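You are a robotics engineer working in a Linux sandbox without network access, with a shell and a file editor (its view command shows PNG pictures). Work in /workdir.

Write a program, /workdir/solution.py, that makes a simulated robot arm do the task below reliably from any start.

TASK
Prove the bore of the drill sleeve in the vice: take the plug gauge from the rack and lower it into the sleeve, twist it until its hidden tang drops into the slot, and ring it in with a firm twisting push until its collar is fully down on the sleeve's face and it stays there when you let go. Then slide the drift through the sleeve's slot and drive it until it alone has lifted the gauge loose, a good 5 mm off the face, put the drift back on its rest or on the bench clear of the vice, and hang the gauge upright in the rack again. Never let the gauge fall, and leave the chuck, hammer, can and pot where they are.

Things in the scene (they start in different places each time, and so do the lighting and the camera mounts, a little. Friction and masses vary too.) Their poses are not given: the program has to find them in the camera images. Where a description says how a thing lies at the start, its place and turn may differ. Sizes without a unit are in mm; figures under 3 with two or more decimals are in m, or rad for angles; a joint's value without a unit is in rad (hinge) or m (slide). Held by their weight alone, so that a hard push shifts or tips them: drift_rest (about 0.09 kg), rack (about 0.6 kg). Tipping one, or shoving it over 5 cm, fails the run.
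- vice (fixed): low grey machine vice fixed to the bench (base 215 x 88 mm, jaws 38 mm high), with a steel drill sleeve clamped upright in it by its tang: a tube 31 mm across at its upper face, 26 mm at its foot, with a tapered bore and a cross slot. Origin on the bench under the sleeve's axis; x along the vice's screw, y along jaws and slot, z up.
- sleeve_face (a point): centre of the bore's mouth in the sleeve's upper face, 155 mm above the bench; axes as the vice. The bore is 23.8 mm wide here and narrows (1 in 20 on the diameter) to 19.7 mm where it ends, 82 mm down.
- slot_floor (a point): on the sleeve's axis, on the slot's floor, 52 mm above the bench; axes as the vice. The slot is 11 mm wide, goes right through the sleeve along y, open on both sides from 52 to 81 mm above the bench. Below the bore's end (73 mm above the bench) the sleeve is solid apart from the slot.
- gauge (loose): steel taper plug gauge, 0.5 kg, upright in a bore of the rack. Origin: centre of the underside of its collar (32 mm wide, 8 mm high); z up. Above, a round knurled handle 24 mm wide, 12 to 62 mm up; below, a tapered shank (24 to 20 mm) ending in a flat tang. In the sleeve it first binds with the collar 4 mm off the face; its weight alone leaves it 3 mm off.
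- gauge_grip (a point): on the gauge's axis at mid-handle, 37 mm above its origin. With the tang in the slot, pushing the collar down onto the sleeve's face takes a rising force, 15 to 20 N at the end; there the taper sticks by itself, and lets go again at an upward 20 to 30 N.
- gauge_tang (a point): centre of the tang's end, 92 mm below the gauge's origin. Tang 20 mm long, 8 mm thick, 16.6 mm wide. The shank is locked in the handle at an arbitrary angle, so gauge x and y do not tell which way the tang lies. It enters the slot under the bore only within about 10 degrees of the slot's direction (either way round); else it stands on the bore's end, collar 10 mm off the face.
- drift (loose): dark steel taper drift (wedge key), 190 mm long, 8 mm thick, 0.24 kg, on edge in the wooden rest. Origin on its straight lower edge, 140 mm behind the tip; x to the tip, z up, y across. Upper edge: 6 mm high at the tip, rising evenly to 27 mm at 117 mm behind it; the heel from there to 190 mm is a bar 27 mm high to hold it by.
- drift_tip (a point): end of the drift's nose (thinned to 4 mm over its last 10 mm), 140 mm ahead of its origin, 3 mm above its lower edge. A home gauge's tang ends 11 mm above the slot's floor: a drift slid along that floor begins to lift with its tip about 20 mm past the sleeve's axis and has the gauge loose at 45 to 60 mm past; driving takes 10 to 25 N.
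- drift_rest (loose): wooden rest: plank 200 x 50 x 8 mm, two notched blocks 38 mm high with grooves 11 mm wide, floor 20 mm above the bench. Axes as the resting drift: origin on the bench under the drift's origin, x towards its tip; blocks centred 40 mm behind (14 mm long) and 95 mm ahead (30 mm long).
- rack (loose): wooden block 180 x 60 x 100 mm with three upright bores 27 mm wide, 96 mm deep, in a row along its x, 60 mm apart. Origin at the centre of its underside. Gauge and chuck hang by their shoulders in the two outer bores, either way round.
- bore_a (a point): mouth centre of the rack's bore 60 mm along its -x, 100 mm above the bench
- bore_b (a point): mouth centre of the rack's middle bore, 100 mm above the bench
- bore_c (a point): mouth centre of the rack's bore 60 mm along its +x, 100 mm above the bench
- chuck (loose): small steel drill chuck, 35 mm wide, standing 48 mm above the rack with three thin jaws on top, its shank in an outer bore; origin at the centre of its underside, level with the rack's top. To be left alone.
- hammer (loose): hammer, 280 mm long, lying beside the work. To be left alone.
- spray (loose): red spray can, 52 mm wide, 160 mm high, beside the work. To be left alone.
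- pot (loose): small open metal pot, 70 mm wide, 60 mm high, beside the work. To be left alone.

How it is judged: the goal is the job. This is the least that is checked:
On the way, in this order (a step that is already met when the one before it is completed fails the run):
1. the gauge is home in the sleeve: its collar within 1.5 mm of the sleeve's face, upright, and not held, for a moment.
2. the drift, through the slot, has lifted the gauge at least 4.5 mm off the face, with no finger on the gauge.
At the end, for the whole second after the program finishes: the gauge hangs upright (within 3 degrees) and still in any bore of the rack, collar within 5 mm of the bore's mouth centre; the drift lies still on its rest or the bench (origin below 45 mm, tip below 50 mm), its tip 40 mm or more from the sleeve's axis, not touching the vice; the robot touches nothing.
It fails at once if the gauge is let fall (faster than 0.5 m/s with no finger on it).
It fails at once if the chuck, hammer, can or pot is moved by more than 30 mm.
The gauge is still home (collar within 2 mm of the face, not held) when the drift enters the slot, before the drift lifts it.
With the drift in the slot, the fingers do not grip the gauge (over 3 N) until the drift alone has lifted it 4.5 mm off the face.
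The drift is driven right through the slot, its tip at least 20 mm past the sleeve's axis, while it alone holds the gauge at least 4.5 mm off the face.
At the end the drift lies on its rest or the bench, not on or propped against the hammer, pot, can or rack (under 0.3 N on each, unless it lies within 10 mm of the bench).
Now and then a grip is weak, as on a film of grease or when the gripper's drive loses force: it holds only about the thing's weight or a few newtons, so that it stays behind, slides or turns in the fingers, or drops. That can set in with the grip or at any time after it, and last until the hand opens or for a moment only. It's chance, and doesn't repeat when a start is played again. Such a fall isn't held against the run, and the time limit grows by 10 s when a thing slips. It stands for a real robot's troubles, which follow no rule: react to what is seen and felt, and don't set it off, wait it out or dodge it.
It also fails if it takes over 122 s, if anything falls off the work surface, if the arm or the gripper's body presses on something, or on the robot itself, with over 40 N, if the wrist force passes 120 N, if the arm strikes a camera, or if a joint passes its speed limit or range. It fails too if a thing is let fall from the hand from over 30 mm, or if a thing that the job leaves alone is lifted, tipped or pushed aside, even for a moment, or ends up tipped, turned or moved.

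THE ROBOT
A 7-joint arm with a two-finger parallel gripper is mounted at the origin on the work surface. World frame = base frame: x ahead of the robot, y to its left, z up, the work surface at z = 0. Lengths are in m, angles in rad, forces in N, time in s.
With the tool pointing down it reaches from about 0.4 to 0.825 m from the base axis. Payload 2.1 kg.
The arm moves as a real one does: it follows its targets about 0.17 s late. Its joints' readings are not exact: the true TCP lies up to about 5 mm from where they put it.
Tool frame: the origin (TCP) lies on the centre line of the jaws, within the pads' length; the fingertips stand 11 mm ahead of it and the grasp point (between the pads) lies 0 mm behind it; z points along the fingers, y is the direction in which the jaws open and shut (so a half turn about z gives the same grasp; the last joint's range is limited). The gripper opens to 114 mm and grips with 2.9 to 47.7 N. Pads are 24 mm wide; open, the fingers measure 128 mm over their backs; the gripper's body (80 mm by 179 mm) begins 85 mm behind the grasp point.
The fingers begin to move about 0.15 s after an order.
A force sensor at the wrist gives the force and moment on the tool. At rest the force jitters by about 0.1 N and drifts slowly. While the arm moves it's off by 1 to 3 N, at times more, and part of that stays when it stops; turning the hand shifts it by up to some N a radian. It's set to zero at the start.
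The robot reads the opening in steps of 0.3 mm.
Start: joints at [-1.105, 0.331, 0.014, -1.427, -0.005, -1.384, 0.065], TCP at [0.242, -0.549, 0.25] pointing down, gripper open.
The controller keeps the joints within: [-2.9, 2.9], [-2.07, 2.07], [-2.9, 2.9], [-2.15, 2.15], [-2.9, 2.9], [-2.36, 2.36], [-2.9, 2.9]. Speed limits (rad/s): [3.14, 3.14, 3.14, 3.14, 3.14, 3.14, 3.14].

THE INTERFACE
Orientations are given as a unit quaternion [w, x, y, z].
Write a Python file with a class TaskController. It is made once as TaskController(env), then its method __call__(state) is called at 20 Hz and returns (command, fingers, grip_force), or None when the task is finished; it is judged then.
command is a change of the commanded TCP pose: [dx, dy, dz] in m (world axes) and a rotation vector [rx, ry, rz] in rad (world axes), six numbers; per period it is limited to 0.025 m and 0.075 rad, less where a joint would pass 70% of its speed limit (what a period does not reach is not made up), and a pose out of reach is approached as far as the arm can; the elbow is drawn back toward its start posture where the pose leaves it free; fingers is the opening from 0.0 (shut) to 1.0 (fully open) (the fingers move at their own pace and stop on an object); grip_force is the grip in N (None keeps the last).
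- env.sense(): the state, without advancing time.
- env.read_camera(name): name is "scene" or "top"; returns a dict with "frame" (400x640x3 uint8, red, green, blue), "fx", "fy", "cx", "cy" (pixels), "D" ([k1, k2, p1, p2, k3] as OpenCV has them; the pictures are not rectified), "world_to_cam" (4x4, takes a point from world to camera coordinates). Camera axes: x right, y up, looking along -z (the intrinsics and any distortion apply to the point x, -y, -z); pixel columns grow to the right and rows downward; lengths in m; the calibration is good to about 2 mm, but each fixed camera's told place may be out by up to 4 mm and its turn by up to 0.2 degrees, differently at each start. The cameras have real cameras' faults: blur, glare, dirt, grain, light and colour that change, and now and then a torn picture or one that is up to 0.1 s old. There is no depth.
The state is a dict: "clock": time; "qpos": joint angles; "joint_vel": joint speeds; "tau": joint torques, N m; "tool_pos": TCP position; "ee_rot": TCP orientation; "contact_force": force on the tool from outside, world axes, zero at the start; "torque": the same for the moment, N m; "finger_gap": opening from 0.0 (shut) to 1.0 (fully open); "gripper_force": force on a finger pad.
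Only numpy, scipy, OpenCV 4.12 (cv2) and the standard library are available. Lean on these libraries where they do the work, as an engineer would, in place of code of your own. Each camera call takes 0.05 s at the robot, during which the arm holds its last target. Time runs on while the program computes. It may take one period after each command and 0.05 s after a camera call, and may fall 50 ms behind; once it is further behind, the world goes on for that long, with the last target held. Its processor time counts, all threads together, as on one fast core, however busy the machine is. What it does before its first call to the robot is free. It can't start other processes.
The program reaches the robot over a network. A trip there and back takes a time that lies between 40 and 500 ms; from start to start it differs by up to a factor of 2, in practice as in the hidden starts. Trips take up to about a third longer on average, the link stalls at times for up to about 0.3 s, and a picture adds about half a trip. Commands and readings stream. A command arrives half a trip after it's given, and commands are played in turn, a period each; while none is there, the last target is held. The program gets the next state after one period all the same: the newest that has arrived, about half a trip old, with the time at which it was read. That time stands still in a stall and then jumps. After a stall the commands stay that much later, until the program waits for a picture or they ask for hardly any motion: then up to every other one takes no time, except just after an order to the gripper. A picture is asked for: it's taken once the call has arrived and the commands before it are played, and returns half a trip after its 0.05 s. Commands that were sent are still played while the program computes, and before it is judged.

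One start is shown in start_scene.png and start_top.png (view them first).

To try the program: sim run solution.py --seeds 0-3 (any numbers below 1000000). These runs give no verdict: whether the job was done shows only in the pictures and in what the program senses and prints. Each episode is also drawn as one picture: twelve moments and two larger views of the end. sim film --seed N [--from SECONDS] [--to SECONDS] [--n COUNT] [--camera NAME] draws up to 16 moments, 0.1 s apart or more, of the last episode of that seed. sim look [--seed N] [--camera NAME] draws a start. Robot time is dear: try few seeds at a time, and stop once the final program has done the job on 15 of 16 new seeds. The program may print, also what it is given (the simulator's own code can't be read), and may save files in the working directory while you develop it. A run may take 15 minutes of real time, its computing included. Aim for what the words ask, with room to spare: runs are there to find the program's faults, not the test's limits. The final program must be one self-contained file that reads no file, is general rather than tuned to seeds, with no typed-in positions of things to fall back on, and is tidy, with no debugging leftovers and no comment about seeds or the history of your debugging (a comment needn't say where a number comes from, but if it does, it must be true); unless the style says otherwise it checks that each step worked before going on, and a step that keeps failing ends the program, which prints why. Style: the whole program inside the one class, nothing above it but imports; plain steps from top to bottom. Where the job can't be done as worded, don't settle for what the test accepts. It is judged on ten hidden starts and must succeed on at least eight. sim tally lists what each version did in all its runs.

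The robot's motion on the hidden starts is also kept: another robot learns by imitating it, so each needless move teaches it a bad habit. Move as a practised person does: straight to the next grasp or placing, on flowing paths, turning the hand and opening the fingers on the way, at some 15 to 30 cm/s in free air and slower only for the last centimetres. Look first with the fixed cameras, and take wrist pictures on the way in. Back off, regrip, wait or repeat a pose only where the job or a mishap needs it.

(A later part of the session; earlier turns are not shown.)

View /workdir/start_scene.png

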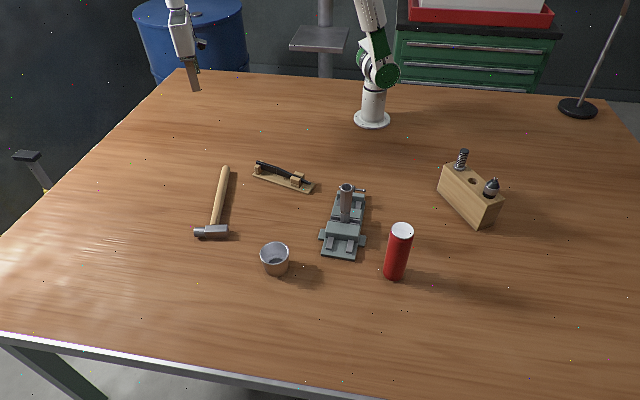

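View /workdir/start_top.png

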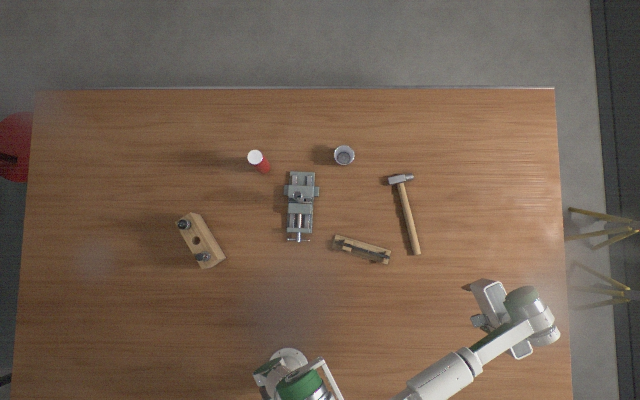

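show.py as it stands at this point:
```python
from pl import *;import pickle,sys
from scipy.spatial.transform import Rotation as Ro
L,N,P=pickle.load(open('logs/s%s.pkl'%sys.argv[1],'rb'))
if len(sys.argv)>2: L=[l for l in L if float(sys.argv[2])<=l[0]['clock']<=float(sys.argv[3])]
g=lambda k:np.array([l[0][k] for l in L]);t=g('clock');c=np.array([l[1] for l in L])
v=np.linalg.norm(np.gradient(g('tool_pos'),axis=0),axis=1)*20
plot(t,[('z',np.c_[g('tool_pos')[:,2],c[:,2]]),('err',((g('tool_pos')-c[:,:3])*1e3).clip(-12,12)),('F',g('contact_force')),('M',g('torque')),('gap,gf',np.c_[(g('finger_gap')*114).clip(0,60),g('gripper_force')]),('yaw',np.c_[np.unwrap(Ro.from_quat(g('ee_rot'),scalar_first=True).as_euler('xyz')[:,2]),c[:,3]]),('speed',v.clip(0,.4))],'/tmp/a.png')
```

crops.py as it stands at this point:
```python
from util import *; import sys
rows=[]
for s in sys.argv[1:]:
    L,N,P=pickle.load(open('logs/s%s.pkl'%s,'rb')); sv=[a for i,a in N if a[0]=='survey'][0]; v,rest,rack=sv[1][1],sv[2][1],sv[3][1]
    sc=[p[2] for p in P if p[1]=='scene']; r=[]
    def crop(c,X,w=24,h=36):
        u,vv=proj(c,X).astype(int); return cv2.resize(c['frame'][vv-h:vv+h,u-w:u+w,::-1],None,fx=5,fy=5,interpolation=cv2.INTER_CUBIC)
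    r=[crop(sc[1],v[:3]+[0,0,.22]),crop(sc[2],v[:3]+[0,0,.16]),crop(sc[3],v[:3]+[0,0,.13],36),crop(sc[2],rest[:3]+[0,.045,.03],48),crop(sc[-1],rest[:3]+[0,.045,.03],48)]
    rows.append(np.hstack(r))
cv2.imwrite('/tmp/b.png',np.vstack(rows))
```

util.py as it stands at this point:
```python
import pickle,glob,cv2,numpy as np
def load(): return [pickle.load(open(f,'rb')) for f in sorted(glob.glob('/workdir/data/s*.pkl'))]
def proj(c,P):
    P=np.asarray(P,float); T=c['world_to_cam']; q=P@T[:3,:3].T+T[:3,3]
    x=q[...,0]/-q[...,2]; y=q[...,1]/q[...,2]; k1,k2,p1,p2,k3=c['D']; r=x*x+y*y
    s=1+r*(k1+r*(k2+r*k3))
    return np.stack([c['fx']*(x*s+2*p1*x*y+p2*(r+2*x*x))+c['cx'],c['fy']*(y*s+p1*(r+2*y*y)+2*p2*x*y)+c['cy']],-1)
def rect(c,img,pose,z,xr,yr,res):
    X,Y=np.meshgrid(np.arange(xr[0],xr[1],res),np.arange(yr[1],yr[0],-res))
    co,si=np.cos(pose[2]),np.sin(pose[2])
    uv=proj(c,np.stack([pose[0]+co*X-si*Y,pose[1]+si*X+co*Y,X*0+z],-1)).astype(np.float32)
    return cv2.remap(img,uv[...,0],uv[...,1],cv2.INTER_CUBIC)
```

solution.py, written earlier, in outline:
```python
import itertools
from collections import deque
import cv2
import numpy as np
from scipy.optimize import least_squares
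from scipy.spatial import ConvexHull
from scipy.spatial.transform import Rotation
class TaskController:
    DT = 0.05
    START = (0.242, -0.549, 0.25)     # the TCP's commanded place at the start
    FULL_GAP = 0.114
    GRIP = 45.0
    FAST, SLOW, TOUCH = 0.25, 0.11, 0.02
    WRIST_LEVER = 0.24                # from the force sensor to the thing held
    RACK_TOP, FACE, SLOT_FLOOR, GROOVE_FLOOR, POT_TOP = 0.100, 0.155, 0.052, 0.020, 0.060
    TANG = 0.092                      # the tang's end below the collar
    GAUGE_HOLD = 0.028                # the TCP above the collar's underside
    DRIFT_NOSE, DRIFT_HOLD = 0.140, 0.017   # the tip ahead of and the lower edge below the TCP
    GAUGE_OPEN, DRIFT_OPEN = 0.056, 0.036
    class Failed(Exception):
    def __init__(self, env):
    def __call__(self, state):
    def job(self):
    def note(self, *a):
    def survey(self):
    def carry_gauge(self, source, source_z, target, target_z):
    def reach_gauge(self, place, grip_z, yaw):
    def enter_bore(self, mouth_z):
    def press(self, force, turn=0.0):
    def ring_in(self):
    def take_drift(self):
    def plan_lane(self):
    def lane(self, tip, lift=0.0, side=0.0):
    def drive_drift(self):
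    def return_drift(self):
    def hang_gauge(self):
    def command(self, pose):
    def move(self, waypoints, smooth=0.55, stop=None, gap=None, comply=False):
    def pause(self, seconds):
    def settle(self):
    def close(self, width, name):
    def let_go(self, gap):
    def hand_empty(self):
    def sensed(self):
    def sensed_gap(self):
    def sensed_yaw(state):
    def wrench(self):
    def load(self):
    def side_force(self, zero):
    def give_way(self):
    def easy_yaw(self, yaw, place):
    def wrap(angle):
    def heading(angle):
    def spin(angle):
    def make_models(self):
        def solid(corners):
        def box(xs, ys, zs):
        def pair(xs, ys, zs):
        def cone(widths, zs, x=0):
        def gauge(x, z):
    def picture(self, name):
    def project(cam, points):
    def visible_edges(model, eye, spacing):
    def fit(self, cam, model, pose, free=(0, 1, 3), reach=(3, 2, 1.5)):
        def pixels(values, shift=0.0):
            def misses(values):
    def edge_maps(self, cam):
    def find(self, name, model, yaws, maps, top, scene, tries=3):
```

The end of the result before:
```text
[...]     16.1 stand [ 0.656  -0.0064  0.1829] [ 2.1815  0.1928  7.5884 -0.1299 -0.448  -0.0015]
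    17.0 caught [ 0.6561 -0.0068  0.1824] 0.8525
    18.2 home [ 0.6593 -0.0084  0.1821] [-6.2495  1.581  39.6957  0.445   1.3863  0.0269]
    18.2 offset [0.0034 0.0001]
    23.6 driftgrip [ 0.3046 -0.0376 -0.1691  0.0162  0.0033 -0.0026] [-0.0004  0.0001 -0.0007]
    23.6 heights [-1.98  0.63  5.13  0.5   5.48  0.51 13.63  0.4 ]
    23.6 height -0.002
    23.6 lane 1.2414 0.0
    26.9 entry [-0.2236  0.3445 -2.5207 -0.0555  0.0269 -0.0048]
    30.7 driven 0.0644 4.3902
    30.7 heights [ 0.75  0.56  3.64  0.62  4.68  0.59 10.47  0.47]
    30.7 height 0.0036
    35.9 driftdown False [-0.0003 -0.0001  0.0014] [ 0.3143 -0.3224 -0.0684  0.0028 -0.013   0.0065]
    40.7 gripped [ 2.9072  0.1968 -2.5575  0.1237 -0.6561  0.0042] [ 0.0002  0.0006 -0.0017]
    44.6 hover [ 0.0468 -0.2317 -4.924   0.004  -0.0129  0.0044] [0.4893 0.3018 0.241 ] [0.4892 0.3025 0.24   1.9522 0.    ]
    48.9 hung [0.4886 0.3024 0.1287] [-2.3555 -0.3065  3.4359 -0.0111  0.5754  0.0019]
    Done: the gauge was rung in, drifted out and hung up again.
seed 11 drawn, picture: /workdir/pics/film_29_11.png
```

```bash
cd /workdir; python3 show.py 4 12 56; cat > dump.py <<'E'
import pickle,sys,numpy as np
from scipy.spatial.transform import Rotation as Ro
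np.set_printoptions(suppress=True,linewidth=200,precision=2)
L,N,P=pickle.load(open('logs/s%s.pkl'%sys.argv[1],'rb'));a,b,k=float(sys.argv[2]),float(sys.argv[3]),int(sys.argv[4])
for s,c,g in [l for l in L if a<=l[0]['clock']<=b][::k]:
  R=Ro.from_quat(s['ee_rot'],scalar_first=True)
  print('%.2f'%s['clock'],(c[:3]*1e3).round(1),(s['tool_pos']*1e3).round(1),(R.apply([0,0,1])[:2]*1e3).round(),'%.2f'%R.as_euler('xyz')[2],s['contact_force'].round(1),s['torque'].round(2),'%.1f %.1f'%(s['finger_gap']*114,s['gripper_force']))
E
python3 dump.py 16 7.8 10 2; echo; python3 dump.py 4 12.8 22 3; echo;python3 dump.py 4 48 52 3; python3 crops.py 11 9 8 17; sim film --seed 4 --from 37 --to 57 --n 8
```

View /tmp/a.png

View /tmp/b.png

```text
7.80 [616.9 308.7 128. ] [615.9 308.1 126.9] [-1. -1.] -1.23 [-0.3 -0.3 -0. ] [0.   0.   0.01] 56.0 0.0
7.91 [616.9 308.7 128. ] [615.3 307.7 126.2] [-3. -2.] -1.23 [ 0.3 -0.1 -0.2] [ 0.01 -0.01  0.01] 52.9 0.0
8.00 [616.9 308.7 128. ] [615.4 307.9 126.3] [-2. -2.] -1.23 [ 0.  -0.2  0. ] [ 0.   -0.01  0.01] 42.3 0.0
8.11 [616.9 308.7 128. ] [616.5 308.3 126.8] [ 0. -0.] -1.23 [ 1.8  0.1 -1.6] [ 0.09 -0.25  0.01] 28.0 0.4
8.20 [616.9 308.7 128. ] [616.6 308.5 126.9] [-0.  1.] -1.23 [-0.2 -0.1 -0.9] [ 0.04 -0.08  0.01] 23.2 44.9
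8.30 [616.9 308.7 128. ] [616.6 308.4 126.9] [-1.  1.] -1.23 [-0.2  0.  -1.2] [ 0.03 -0.08  0.  ] 23.2 44.9
8.40 [616.9 308.7 128.3] [616.7 308.7 127.1] [-1.  1.] -1.23 [-0.  -0.2 -1.2] [ 0.01 -0.14  0.01] 23.9 12.2
8.50 [616.9 308.7 129.9] [616.7 308.7 127.3] [-0.  1.] -1.23 [-0.2 -0.2 -1.3] [ 0.   -0.14  0.01] 23.9 11.0
8.60 [617.  308.7 134.3] [616.7 308.8 127.5] [-0.  0.] -1.23 [-0.1 -0.2 -1.1] [-0.01 -0.13  0.01] 23.9 11.0
8.70 [617.1 308.7 142.5] [616.7 308.8 127.6] [0. 0.] -1.23 [-0.1 -0.2 -1.2] [-0.   -0.15  0.01] 23.9 11.0
8.80 [617.1 308.7 153.9] [616.5 309.2 127.9] [-0.  0.] -1.23 [ 0.4 -0.2 -1.2] [ 0.01 -0.18  0.01] 23.9 11.0
8.91 [617.1 308.7 166.6] [616.4 309.5 129.4] [-1.  0.] -1.23 [ 0.5 -0.1 -1.3] [ 0.07 -0.18  0.01] 23.9 11.0
9.00 [617.1 308.7 179.6] [616.5 309.3 131.9] [-3. -0.] -1.23 [ 0.8  0.6 -1.3] [ 0.1  -0.23  0.01] 23.9 11.0
9.10 [617.1 308.7 192.6] [616.5 309.  138.5] [-4. -1.] -1.23 [ 1.   1.  -0.9] [ 0.12 -0.3   0.01] 23.9 11.0
9.20 [617.1 308.7 205.6] [616.6 308.8 149.9] [-3. -1.] -1.23 [ 0.2  0.2 -1.4] [ 0.09 -0.22  0.01] 23.9 11.0
9.31 [617.1 308.7 218.7] [616.6 308.6 164.1] [-2. -1.] -1.23 [ 0.  -0.5 -0.9] [ 0.02 -0.07  0.01] 23.6 11.0
9.41 [617.1 308.7 225.2] [616.5 308.6 177.6] [-2. -1.] -1.23 [-0.6  0.4 -0.3] [ 0.02  0.02 -0.01] 18.1 0.0

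12.82 [472.   75.4 271.3] [471.8  75.1 282.1] [-0. -1.] -1.84 [ 0.1  1.3 -4.7] [ 0.06 -0.01 -0.  ] 23.6 44.7
12.97 [472.   75.4 267.5] [471.8  75.  278.3] [ 0. -1.] -1.84 [-0.   1.3 -4.2] [ 0.06 -0.01  0.  ] 23.6 44.7
13.12 [472.   75.4 263.8] [471.8  75.1 274.6] [ 0. -0.] -1.84 [-0.   1.4 -4.8] [ 0.07  0.   -0.01] 23.6 44.7
13.28 [473.   75.6 269. ] [471.7  75.1 273. ] [ 1. -1.] -1.84 [0.1 1.7 4.2] [ 0.17  0.06 -0.01] 23.6 44.7
13.43 [472.8  76.4 269. ] [471.9  75.1 272. ] [ 3. -1.] -1.84 [-1.4  1.5 13.6] [ 0.09  0.62 -0.  ] 23.6 44.7
13.57 [473.5  77.2 258.9] [472.9  75.  262.9] [ 3. -0.] -1.85 [ 1.6  1.6 -4.6] [ 0.01 -0.54 -0.01] 23.6 44.7
13.72 [472.6  77.6 258.9] [472.4  73.7 264.1] [-0. -3.] -1.85 [ 2.8  0.8 -5. ] [-0.14 -0.89 -0.02] 23.6 44.7
13.88 [471.4  77.2 258.9] [472.4  73.2 266.3] [-1. -3.] -1.85 [ 2.3  0.8 -5. ] [-0.14 -0.73 -0.  ] 23.6 44.7
14.02 [470.7  76.1 258.9] [473.4  75.3 262.8] [1. 1.] -1.85 [ 0.8  1.1 -4.1] [-0.06 -0.37 -0.  ] 23.6 44.7
14.18 [473.4  76.7 258.9] [473.4  76.7 259.8] [ 2. -4.] -1.84 [ 1.8  0.5 -4.2] [-0.22 -0.52 -0.01] 23.6 44.7
14.32 [473.4  76.7 255.2] [473.1  76.  258.5] [ 2. -3.] -1.84 [ 2.7  0.8 -4.2] [-0.1  -0.92 -0.01] 23.6 44.7
14.47 [473.4  76.7 251.4] [472.6  75.5 258.1] [ 3. -1.] -1.84 [ 4.3  0.9 -4.6] [-0.06 -1.37 -0.01] 23.6 44.7
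14.62 [473.4  76.7 247.7] [472.6  75.4 258.1] [ 3. -1.] -1.84 [ 4.3  1.1 -3.4] [-0.12 -1.35 -0.03] 23.6 44.7
14.78 [473.4  76.7 243.9] [473.   75.5 256.2] [ 2. -1.] -1.84 [ 3.1 -0.2 -3.6] [-0.28 -0.93 -0.  ] 23.6 44.7
14.93 [473.4  76.7 240.2] [473.5  76.  252.4] [ 2. -1.] -1.84 [ 3.2 -0.2 -3.5] [-0.36 -0.93 -0.01] 23.6 44.7
15.07 [473.4  76.7 236.4] [473.8  75.8 248.1] [ 2. -1.] -1.84 [ 3.3 -0.6 -1.4] [-0.43 -1.05 -0.01] 23.6 44.7
15.22 [473.7  76.6 233.9] [474.4  75.4 244.2] [ 3. -2.] -1.84 [ 4.9 -0.9 -2.9] [-0.6  -1.41  0.01] 23.6 44.7
15.38 [474.1  76.4 226.2] [474.5  75.4 240.2] [ 3. -2.] -1.84 [ 5.  -1.1 -2.4] [-0.61 -1.45  0.01] 23.6 44.7
15.53 [474.6  76.2 217.2] [474.6  75.3 236.6] [ 3. -2.] -1.84 [ 5.  -1.3 -2.9] [-0.63 -1.47  0.01] 23.6 44.7
15.68 [475.1  75.9 208.2] [474.7  75.3 233.2] [ 3. -2.] -1.84 [ 4.5 -1.2 -2.3] [-0.59 -1.38 -0.01] 23.6 44.7
15.82 [475.5  75.7 200.4] [475.   75.1 226. ] [ 3. -1.] -1.84 [ 4.2 -1.1 -3. ] [-0.6  -1.34  0.  ] 23.6 44.7
15.97 [475.9  75.5 199. ] [475.3  75.  217.2] [ 2. -1.] -1.84 [ 4.1 -0.8 -3.2] [-0.59 -1.3  -0.01] 23.6 44.7
16.12 [476.3  75.3 196.3] [475.5  74.9 208.2] [ 2. -1.] -1.84 [ 4.5 -0.9 -3.3] [-0.61 -1.3   0.01] 23.6 44.7
16.27 [476.7  75.1 193.6] [475.8  74.8 201.4] [ 1. -1.] -1.84 [ 4.2 -1.4 -3.5] [-0.61 -1.29  0.01] 23.6 44.7
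16.43 [477.1  74.9 190.9] [476.2  74.8 198.7] [ 1. -1.] -1.84 [ 4.3 -1.  -1.8] [-0.55 -1.16 -0.  ] 23.6 44.7
16.57 [477.5  74.6 188.2] [476.5  74.6 196.1] [ 1. -0.] -1.84 [ 5.  -1.2 -3. ] [-0.52 -1.15 -0.01] 23.6 44.7
16.73 [477.9  74.5 185.5] [476.6  74.6 193.3] [ 0. -0.] -1.84 [ 4.4 -0.9 -3. ] [-0.5  -1.07  0.  ] 23.6 44.7
16.88 [478.2  74.3 183. ] [476.8  74.6 191.6] [-1. -0.] -1.84 [ 2.  -0.8  4.7] [-0.46 -0.53  0.  ] 23.6 44.7
17.02 [478.3  74.1 182.2] [476.9  74.6 191.4] [-1. -0.] -1.84 [ 0.2 -0.4 13.2] [-0.4  -0.08  0.01] 23.6 44.7
17.18 [478.3  73.9 182.2] [477.1  74.6 191.2] [-1. -0.] -1.84 [-1.7 -0.2 20.4] [-0.3   0.31  0.  ] 23.6 44.7
17.32 [478.2  73.8 182.2] [477.4  74.7 191. ] [-1.  0.] -1.84 [-2.8  0.2 26.9] [-0.32  0.9  -0.03] 23.2 44.7
17.48 [477.9  73.7 182.2] [477.4  74.5 191. ] [-1.  0.] -1.79 [-3.5 -0.1 27.7] [-0.32  1.11 -0.07] 23.2 44.7
17.62 [477.6  73.5 182.2] [477.5  74.5 191. ] [-2.  0.] -1.69 [-5.8 -0.9 29.7] [-0.45  1.48 -0.08] 23.2 44.7
17.77 [477.1  73.4 182.2] [477.3  74.4 191.1] [-1.  1.] -1.55 [-4.3 -0.9 29.4] [-0.46  1.39 -0.08] 23.2 44.7
17.93 [476.7  73.2 182.2] [477.1  74.2 191.2] [-1.  0.] -1.38 [-5.3 -0.3 29.1] [-0.49  1.34 -0.08] 23.2 44.7
18.07 [476.3  73.  182.2] [476.9  74.1 191.2] [-1.  0.] -1.22 [-4.2 -1.5 28.9] [-0.5   1.2  -0.07] 23.2 44.7
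18.23 [475.9  72.8 182.2] [476.9  73.9 191.2] [-0.  0.] -1.05 [-3.8 -1.4 28.1] [-0.51  1.14 -0.07] 23.2 44.7
18.37 [475.6  72.6 182.2] [476.8  73.8 191.2] [-0. -0.] -0.90 [-4.  -2.  27.8] [-0.56  1.08 -0.07] 23.2 44.7
18.52 [475.2  72.4 182.2] [476.7  73.5 191.1] [ 0. -0.] -0.72 [-3.5 -2.2 28.1] [-0.58  1.01 -0.07] 23.2 44.7
18.67 [474.9  72.2 182.2] [476.6  73.4 191.1] [ 1. -0.] -0.57 [-3.5 -1.4 27.5] [-0.58  0.89 -0.08] 23.2 44.7
18.82 [474.7  72.  182.2] [476.6  73.2 191. ] [ 2. -0.] -0.39 [-2.5 -2.3 25.8] [-0.58  0.74 -0.08] 23.2 44.7
18.98 [474.5  71.8 182.2] [476.6  73.  190.9] [3. 0.] -0.23 [-1.5 -2.3 26.3] [-0.57  0.57 -0.08] 23.2 44.7
19.12 [474.3  71.5 182.2] [476.6  72.8 190.7] [4. 0.] -0.06 [-0.8 -1.9 24.8] [-0.55  0.39 -0.08] 23.2 44.7
19.27 [474.2  71.3 182.2] [476.6  72.7 190.2] [4. 1.] 0.10 [ 0.7 -1.9 23.5] [-0.47  0.12 -0.09] 23.2 44.7
19.42 [474.3  71.1 182.1] [475.8  72.6 183.2] [6. 1.] 0.26 [ 6.6 -1.9 -1.2] [-0.78 -1.5  -0.06] 23.2 44.8
19.57 [474.7  70.9 179.9] [475.9  72.5 182.5] [6. 1.] 0.42 [ 7.5 -1.4 -1. ] [-0.74 -1.68 -0.05] 23.2 44.8
19.73 [475.3  70.6 177.5] [476.1  72.3 182.1] [6. 1.] 0.60 [ 7.6 -1.6 -1.8] [-0.71 -1.84 -0.07] 23.2 44.9
19.88 [475.8  70.4 175.1] [476.1  72.1 181.9] [5. 2.] 0.75 [ 7.8 -0.8  1.3] [-0.68 -1.65 -0.51] 23.2 45.0
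20.02 [476.3  70.1 172.4] [476.5  72.5 181.7] [6. 4.] 0.91 [7.  0.5 6.5] [-0.23 -1.16 -0.85] 23.2 45.1
20.18 [476.7  70.  169.7] [477.5  74.  181.5] [8. 9.] 1.07 [ 5.3  0.1 14.3] [ 0.07 -0.83 -0.89] 23.2 45.0
20.32 [476.9  70.  167. ] [478.   75.5 181.4] [ 8. 13.] 1.20 [ 3.4  1.8 22. ] [ 0.27 -0.06 -0.55] 23.2 45.0
20.48 [476.9  70.1 164.3] [478.   75.6 181.3] [ 5. 12.] 1.20 [ 0.8  2.  24.5] [ 0.19  0.22 -0.62] 23.2 45.0
20.62 [476.8  70.1 162. ] [478.2  75.6 181.3] [ 7. 11.] 1.18 [-0.9  0.7 28.5] [ 0.14  0.75 -0.32] 23.2 45.0
20.77 [476.6  70.1 160.6] [478.3  75.7 181.2] [10. 10.] 1.15 [-2.6  0.7 35.3] [ 0.25  1.23 -0.17] 23.2 45.0
20.93 [476.2  70.1 160.5] [478.4  75.7 181.1] [11.  7.] 1.11 [-5.7  0.9 43.9] [ 0.3   1.93 -0.03] 23.2 45.0
21.07 [475.9  70.4 161.1] [478.5  75.7 181. ] [12.  6.] 1.09 [-7.7  0.8 50.2] [0.27 2.42 0.04] 23.2 45.0
21.23 [476.8  72.2 167.6] [478.5  75.7 181. ] [14.  6.] 1.05 [-7.8  0.5 53. ] [0.26 2.58 0.19] 23.2 45.0
21.38 [477.7  74.2 174.8] [478.6  75.6 181. ] [15.  6.] 1.02 [-7.5  0.4 52.9] [0.26 2.49 0.24] 23.2 45.0
21.52 [478.4  75.6 179.9] [478.6  75.5 181.1] [16.  6.] 1.01 [-6.1  0.5 45.8] [0.25 2.14 0.23] 23.2 45.0
21.68 [478.5  75.7 180. ] [478.5  75.6 181.3] [13.  5.] 1.00 [-0.2 -0.3 27. ] [0.03 0.8  0.16] 23.2 45.0
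21.82 [478.5  75.7 180. ] [478.6  75.6 181.3] [5. 2.] 1.00 [ 2.9 -0.7 22.7] [-0.05 -0.2   0.14] 23.2 45.0
21.98 [478.5  75.7 180. ] [478.5  75.7 181.4] [4. 1.] 1.00 [ 4.5 -1.8 10.7] [-0.31 -0.59  0.13] 23.2 45.0

48.00 [560.7 168.3 203.7] [560.4 168.3 214.9] [-0.  0.] 1.30 [ 3.6  0.8 -4.5] [ 0.09 -0.1   0.04] 23.2 45.0
48.15 [560.7 168.3 200. ] [560.4 168.3 211.2] [-0.  0.] 1.30 [ 2.9  1.1 -4.9] [ 0.08 -0.08  0.04] 23.2 45.0
48.30 [560.7 168.3 196.2] [560.4 168.3 207.5] [-0.  0.] 1.30 [ 3.3  0.9 -4.9] [ 0.1  -0.1   0.05] 23.2 45.0
48.45 [560.7 168.3 192.5] [560.5 168.2 203.7] [-0.  0.] 1.30 [ 4.   1.1 -4.7] [ 0.1  -0.09  0.05] 23.2 45.0
48.60 [561.7 168.6 198.4] [560.4 168.2 202.4] [ 0. -0.] 1.30 [3.1 1.6 4.1] [ 0.24 -0.05  0.04] 23.2 45.0
48.75 [561.5 169.4 198.4] [560.5 168.3 202. ] [2. 0.] 1.30 [ 0.4  1.4 14.6] [0.17 0.76 0.04] 23.2 45.0
48.90 [560.7 169.9 198.4] [560.8 168.6 201.7] [4. 1.] 1.30 [-2.   1.4 23.7] [0.2  1.42 0.04] 23.2 45.0
49.05 [559.6 169.8 198.4] [560.7 168.7 201.9] [3. 1.] 1.30 [-0.1  1.4 15.1] [0.18 0.87 0.04] 23.2 45.0
49.20 [558.6 168.9 198.4] [560.6 168.8 202. ] [ 2. -0.] 1.30 [ 1.4  1.2 12.1] [0.13 0.43 0.04] 23.2 45.0
49.35 [558.4 167.4 198.4] [560.5 168.9 202. ] [ 2. -1.] 1.30 [ 1.8  1.  11.5] [0.05 0.31 0.04] 23.2 45.0
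49.50 [559.3 166.  198.4] [560.5 168.9 202. ] [ 3. -1.] 1.30 [ 2.1  1.  11.1] [0.07 0.27 0.03] 23.2 45.0
49.64 [561.1 165.4 198.4] [560.3 168.7 202. ] [ 3. -1.] 1.30 [ 2.7  1.3 12. ] [0.19 0.16 0.04] 23.2 45.0
49.80 [563.  166.1 198.4] [560.2 168.4 202. ] [4. 1.] 1.30 [ 2.6  1.9 12.1] [0.3  0.1  0.05] 23.2 45.0
49.95 [564.1 167.9 198.4] [560.2 168.3 202. ] [4. 1.] 1.30 [ 2.4  2.  12. ] [0.38 0.13 0.04] 23.2 45.0
50.10 [563.9 170.2 198.4] [560.2 168.1 202. ] [3. 2.] 1.30 [ 1.9  2.  11.6] [0.41 0.25 0.04] 23.2 45.0
50.25 [562.1 172.  198.4] [560.8 168.3 202.1] [1. 1.] 1.30 [ 0.5  1.7 12.2] [0.34 0.64 0.02] 23.2 45.0
50.40 [559.5 172.4 198.4] [561.2 168.5 202. ] [-2.  0.] 1.30 [-0.5  1.7 12.8] [0.27 0.99 0.05] 23.2 45.0
50.55 [557.  171.  198.4] [561.3 168.9 202. ] [-2. -1.] 1.30 [-0.2  0.6 12.8] [-0.02  0.95  0.03] 23.2 45.0
50.70 [555.9 168.2 198.4] [561.2 169.7 202.1] [-1. -3.] 1.30 [ 0.3 -0.2 11.7] [-0.29  0.77  0.02] 23.2 45.0
50.85 [556.8 165.1 198.4] [560.7 169.7 202. ] [ 1. -5.] 1.30 [ 1.7  0.1 12.1] [-0.15  0.45  0.03] 23.2 45.0
51.00 [559.6 163.1 198.4] [560.  169.3 202. ] [ 6. -4.] 1.30 [ 3.6  1.  10.7] [ 0.07 -0.12  0.04] 23.2 45.0
51.15 [563.1 163.3 198.4] [559.6 168.8 202. ] [ 9. -0.] 1.30 [ 3.6  1.  10.9] [ 0.08 -0.15  0.05] 23.2 45.0
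51.30 [565.9 165.7 198.4] [559.6 168.2 202. ] [9. 3.] 1.30 [ 2.9  2.6 11.6] [0.43 0.01 0.04] 23.2 45.0
51.45 [566.7 169.5 198.4] [559.7 167.2 202. ] [6. 4.] 1.31 [ 2.6  3.  10.7] [0.66 0.09 0.04] 23.2 45.0
51.60 [564.9 173.1 198.4] [560.5 166.9 202. ] [0. 3.] 1.31 [ 0.7  2.9 12.4] [0.69 0.72 0.04] 23.2 45.0
51.75 [561.1 174.9 198.4] [561.6 167.4 202. ] [-4.  2.] 1.31 [-1.7  2.4 14.2] [0.54 1.41 0.03] 23.2 45.0
51.90 [556.8 174.  198.4] [562.4 168.7 202.1] [-6.  1.] 1.30 [-1.9  1.6 15. ] [0.24 1.51 0.01] 23.2 45.0
picture: /workdir/pics/part_0_4.png
```

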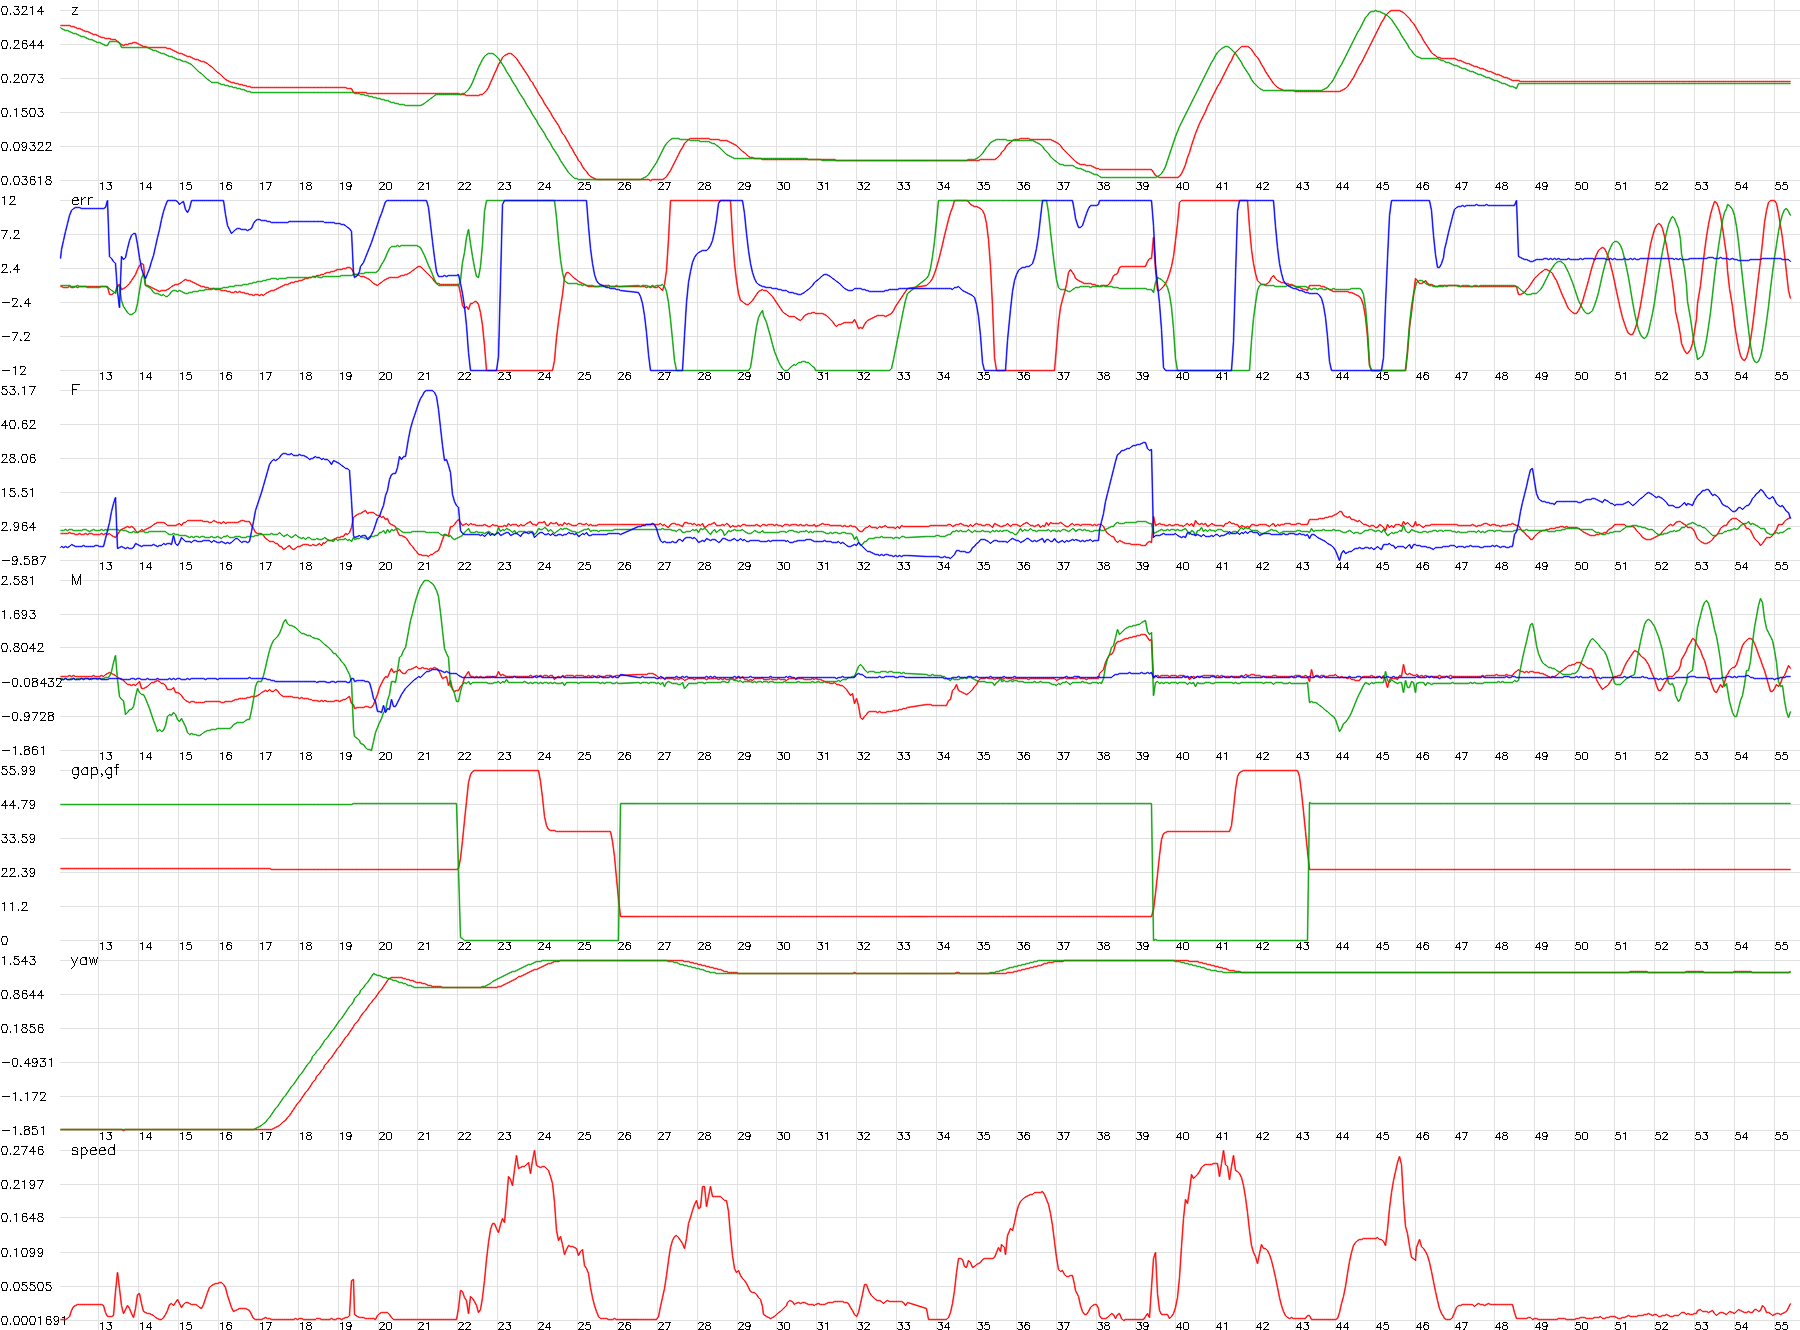

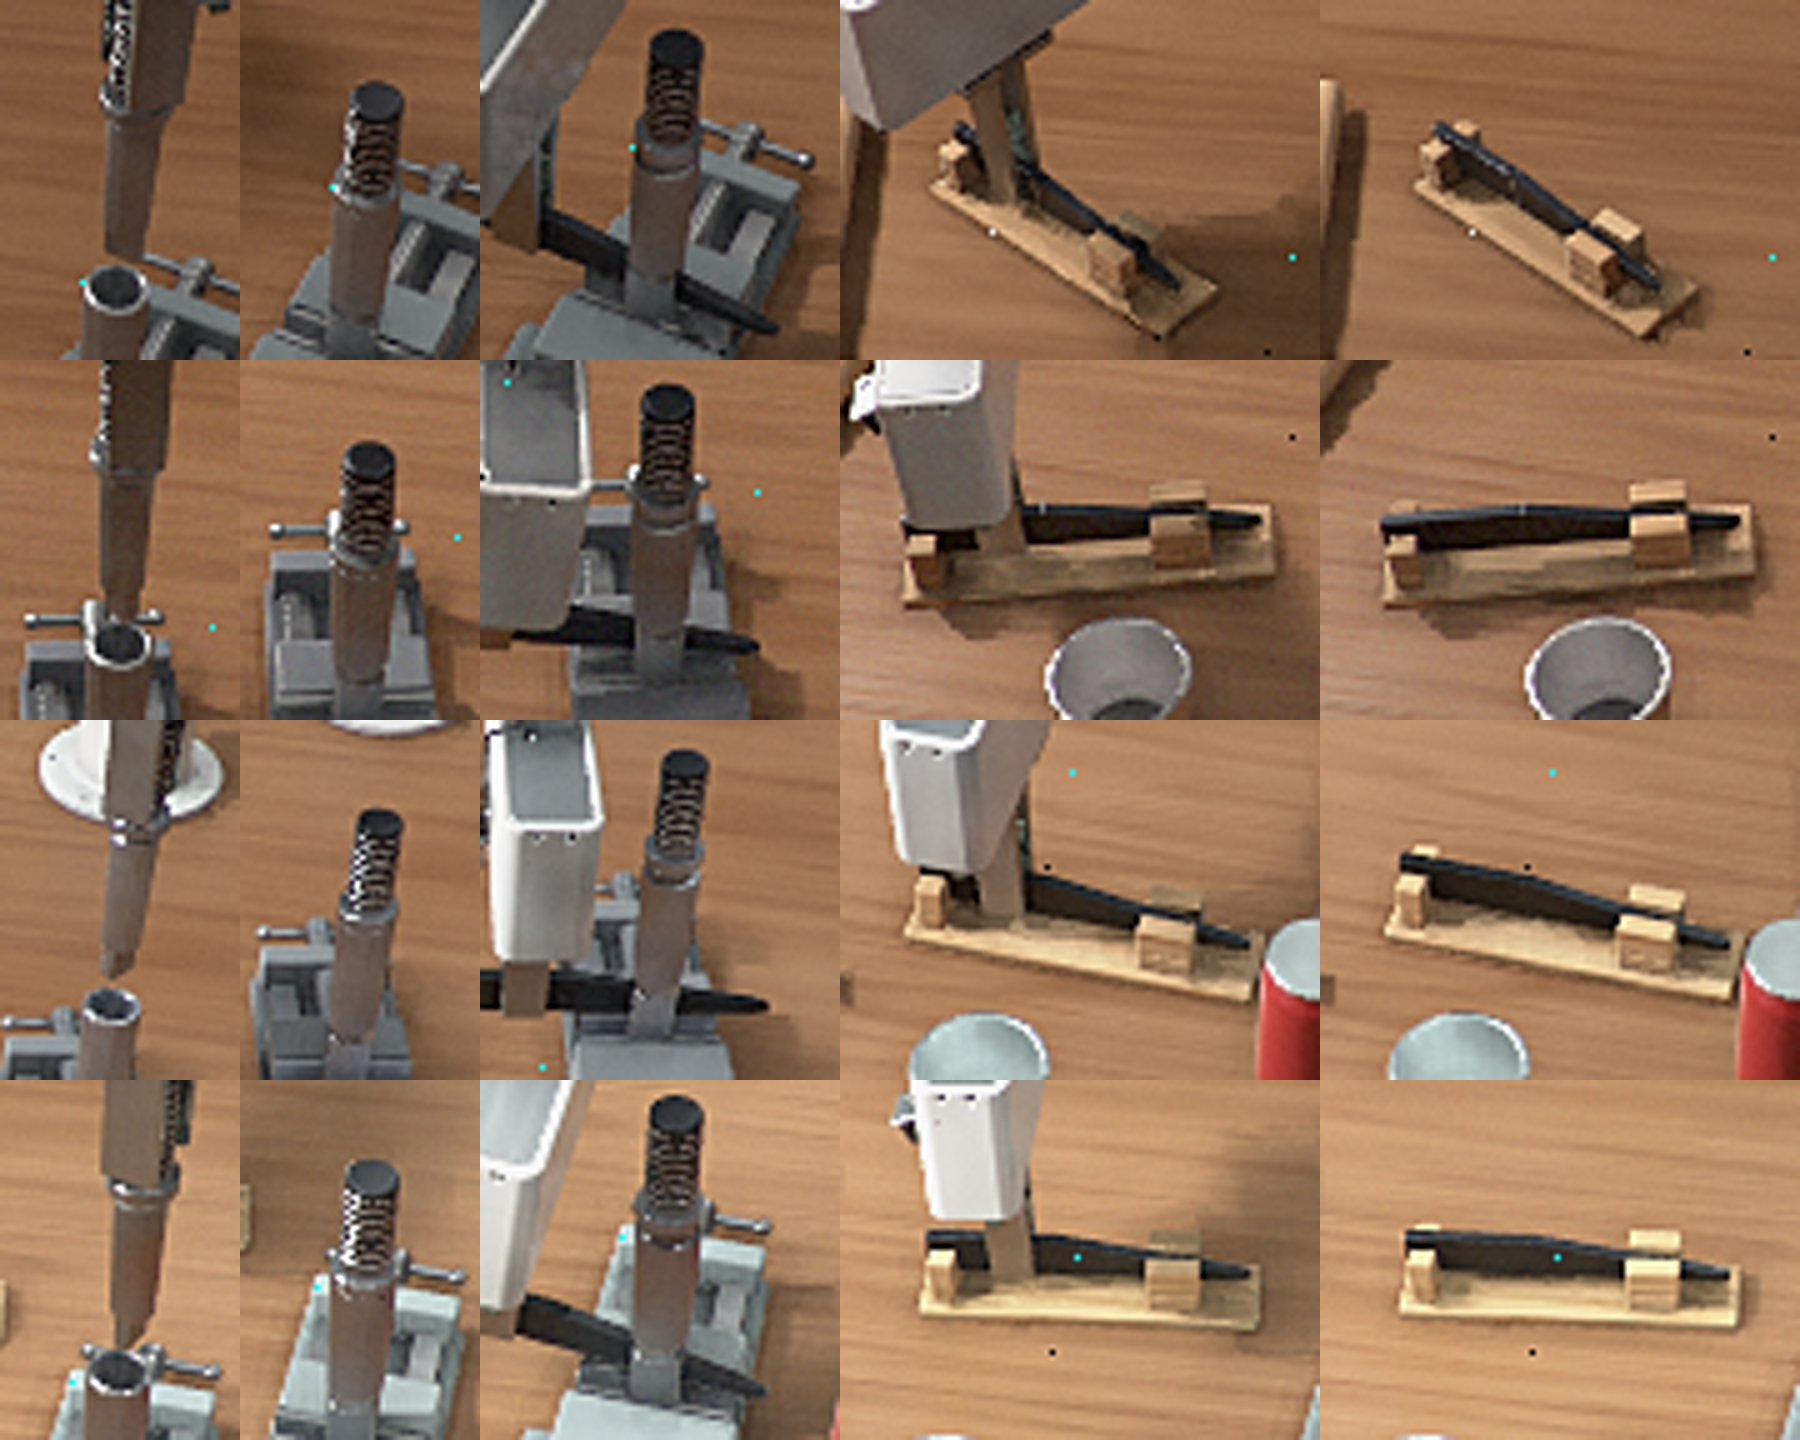

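```bash
cd /workdir; cat > an.py <<'E'
from util import *; import sys
from solution import TaskController as T
np.set_printoptions(suppress=True,precision=1,linewidth=200)
class Env:
    def read_camera(self,n): return self.c
env=Env(); t=T(env); K=np.array([1e3,1e3,1e3,57.3])
def cam(c): env.c=c; return t.picture('scene')
def get(s):
    L,N,P=pickle.load(open('logs/s%s.pkl'%s,'rb')); return L,N,[cam(p[2]) for p in P if p[1]=='scene']
if __name__=='__main__':
  for s in sys.argv[1:]:
    L,N,sc=get(s); sv=[a for i,a in N if a[0]=='survey'][0]; v,rest,rack=sv[1][1],sv[2][1],sv[3][1]
    bare=t.loaded_rack_model[:2]+t.loaded_rack_model[4:]
    r0=t.fit(sc[0],bare,rack)[0]
    print(s,'rack',[((t.fit(c,bare,rack,reach=(4,3,2,1.5))[0]-r0)*K)[[0,1,3]] for c in sc[2:]])
    both=t.rest_model+t.drift_model
    print('   rest',[((t.fit(c,t.rest_model,rest)[0]-rest)*K)[[0,1,3]] for c in (sc[0],sc[2],sc[3],sc[-1])],'drift',[((t.fit(c,t.drift_model,rest)[0]-rest)*K)[[0,1,3]] for c in (sc[0],sc[2],sc[-1])])
    i=[i for i,a in N if a[0]=='gripped'][0]
    print('   lift',[(round(l[0]['tool_pos'][2]*1e3),((l[0]['tool_pos'][:2]-L[i][1][:2])*1e3).round(1).tolist(),round(-(l[0]['torque'][1]-L[i-15][0]['torque'][1])/.24,1).item()) for l in L[i:i+36:4]])
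E
python3 an.py 7 1 17 4 8 9 11
```

```text
7 rack [array([-4.1,  0.6, -0.4]), array([-4. ,  0.9, -0.5]), array([-2.8,  0.8, -0.4])]
   rest [array([ 0.9, -0.1,  0.4]), array([ 0.8, -0.2,  0.2]), array([ 0.1, -0.7,  0.1]), array([ 0.7, -0.2,  0.3])] drift [array([-0.5,  0.2,  1.9]), array([-0.2,  0. ,  1.1]), array([-0.7,  0.3,  0.6])]
   lift [(127, [1.0, -1.4], 1.5), (127, [0.9, -1.3], 2.2), (127, [0.8, -1.3], 2.6), (129, [-1.8, 0.1], 1.7), (140, [-1.9, 0.3], 0.5), (165, [-1.8, 2.8], 0.2), (192, [-0.5, 1.5], -0.0), (218, [0.1, 0.5], 0.0), (246, [0.2, 0.2], 0.1)]
1 rack [array([-0.4, -0.4, -0.4]), array([-0.4, -0.4, -0.4]), array([-0.5, -0.3, -0.3])]
   rest [array([ 0.1, -0.1,  0. ]), array([ 0. ,  0. , -0.1]), array([ 0.1,  0.4, -0.3]), array([ 0.3, -0. ,  0.1])] drift [array([-0.2, -1.1,  0.3]), array([ 1. , -1.1,  0.8]), array([ 1.3, -1.1,  0.3])]
   lift [(127, [-0.9, 1.5], -0.1), (127, [-0.6, 0.3], 0.1), (127, [-0.5, 0.2], 0.2), (128, [-0.7, -0.1], 0.7), (136, [-0.9, -0.5], 1.0), (161, [-0.9, -1.1], -0.1), (188, [-0.1, -0.3], 0.0), (214, [-0.2, 0.0], -0.0), (241, [-0.2, 0.1], -0.0)]
17 rack [array([-1.5,  0.2,  0.2]), array([ 2.5, -1.1,  0.3]), array([-2.1,  0.4,  0.1])]
   rest [array([ 1. , -0.2,  0.6]), array([1.1, 0.1, 1.3]), array([-0.1, -0.2,  0.1]), array([ 0.8, -0.2,  0.5])] drift [array([-0.2, -0.9,  0.9]), array([-0.3, -1.1,  0.9]), array([ 0.4, -0.6,  0.7])]
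   lift [(127, [1.3, -1.5], 0.6), (127, [0.9, -1.6], 1.3), (127, [0.8, -1.5], 1.4), (128, [0.7, -1.4], 2.5), (134, [-0.4, -1.3], 2.3), (154, [-1.1, 0.3], 1.7), (179, [-1.2, 0.2], 1.3), (205, [-2.0, 0.8], 0.8), (232, [-2.9, 1.8], 0.1)]
4 rack [array([-1.9,  0.3, -0.2]), array([-1.8,  0.3, -0.3])]
   rest [array([-0.8,  0. , -0.4]), array([-0.1,  0.2, -0. ]), array([-2.9,  0.2, -0.5]), array([-2.9,  0.2, -0.5])] drift [array([ 0.1, -0.8,  0.2]), array([ 1.3, -1.1,  1.4]), array([0.3, 6.3, 3. ])]
   lift [(128, [1.3, -2.0], 2.1), (128, [1.3, -1.9], 2.7), (128, [0.6, -2.0], 2.6), (128, [0.4, -2.0], 2.8), (128, [-1.1, -1.1], 2.3), (134, [-2.8, 1.7], 1.2), (158, [-1.5, 3.6], 0.2), (185, [-0.0, 2.1], 0.0), (211, [0.4, 0.6], -0.0)]
8 rack [array([-0.1,  0.1, -0. ]), array([ 0.1,  0.1, -0. ]), array([ 0.4, -0.3,  0.1])]
   rest [array([-0.6, -0.1, -0.7]), array([ 0.3,  0.1, -0.2]), array([-1.9, -0.3, -0.8]), array([-1.6,  0.1, -0.8])] drift [array([-0.5, -1.3,  0.6]), array([ 0.3, -2. ,  1.5]), array([-0.5, -1.2,  0.6])]
   lift [(127, [-1.0, -0.4], 0.0), (127, [-1.0, -0.4], 0.0), (127, [-1.1, -0.4], -0.0), (127, [-0.8, -0.2], -0.0), (133, [-0.6, 0.0], -0.0), (154, [0.1, -0.0], 0.2), (182, [0.1, -0.1], -0.0), (207, [0.0, -0.4], -0.0), (234, [-0.0, -1.2], -0.0)]
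9 rack [array([-1.5, -0.4, -0.4]), array([-1.5, -0.5, -0.4]), array([-1.6, -0.4, -0.4])]
   rest [array([ 0. , -0.1,  0.1]), array([0.1, 0.2, 0. ]), array([ 0. , -0.2,  0.4]), array([-0.1, -0.1,  0.1])] drift [array([-0.2, -0.3,  0.8]), array([3. , 2.8, 3.9]), array([0.2, 0.1, 1.7])]
   lift [(128, [0.1, -0.1], 0.2), (128, [0.1, -0.1], 0.5), (128, [0.0, -0.0], 0.7), (128, [-0.2, -0.1], 2.0), (133, [-1.0, -1.2], 1.8), (157, [-1.5, -0.9], 0.0), (183, [-0.4, -0.2], 0.1), (209, [-0.3, -0.0], 0.0), (238, [-0.2, -0.1], 0.0)]
11 rack [array([-5.9, -2.1, -0.3]), array([-5.7, -2.2, -0.3]), array([-4.7, -2.3,  0.1])]
   rest [array([-0.5, -0.1, -0.1]), array([-0.2, -0.3,  0. ]), array([-1.5,  0.4, -0.3]), array([-1.7,  0.6, -0.4])] drift [array([1.1, 1.4, 0.1]), array([-0.1,  1.3, -0.8]), array([ 0.5,  0.8, -0.3])]
   lift [(127, [1.0, -0.8], 1.9), (127, [0.9, -0.8], 2.8), (127, [0.2, -0.8], 2.5), (128, [-2.2, -0.5], 1.3), (138, [-2.2, 0.3], 0.4), (164, [-1.7, 2.9], 0.3), (189, [-0.3, 1.8], 0.1), (217, [0.4, 0.6], -0.0), (245, [0.5, 0.3], -0.0)]
```

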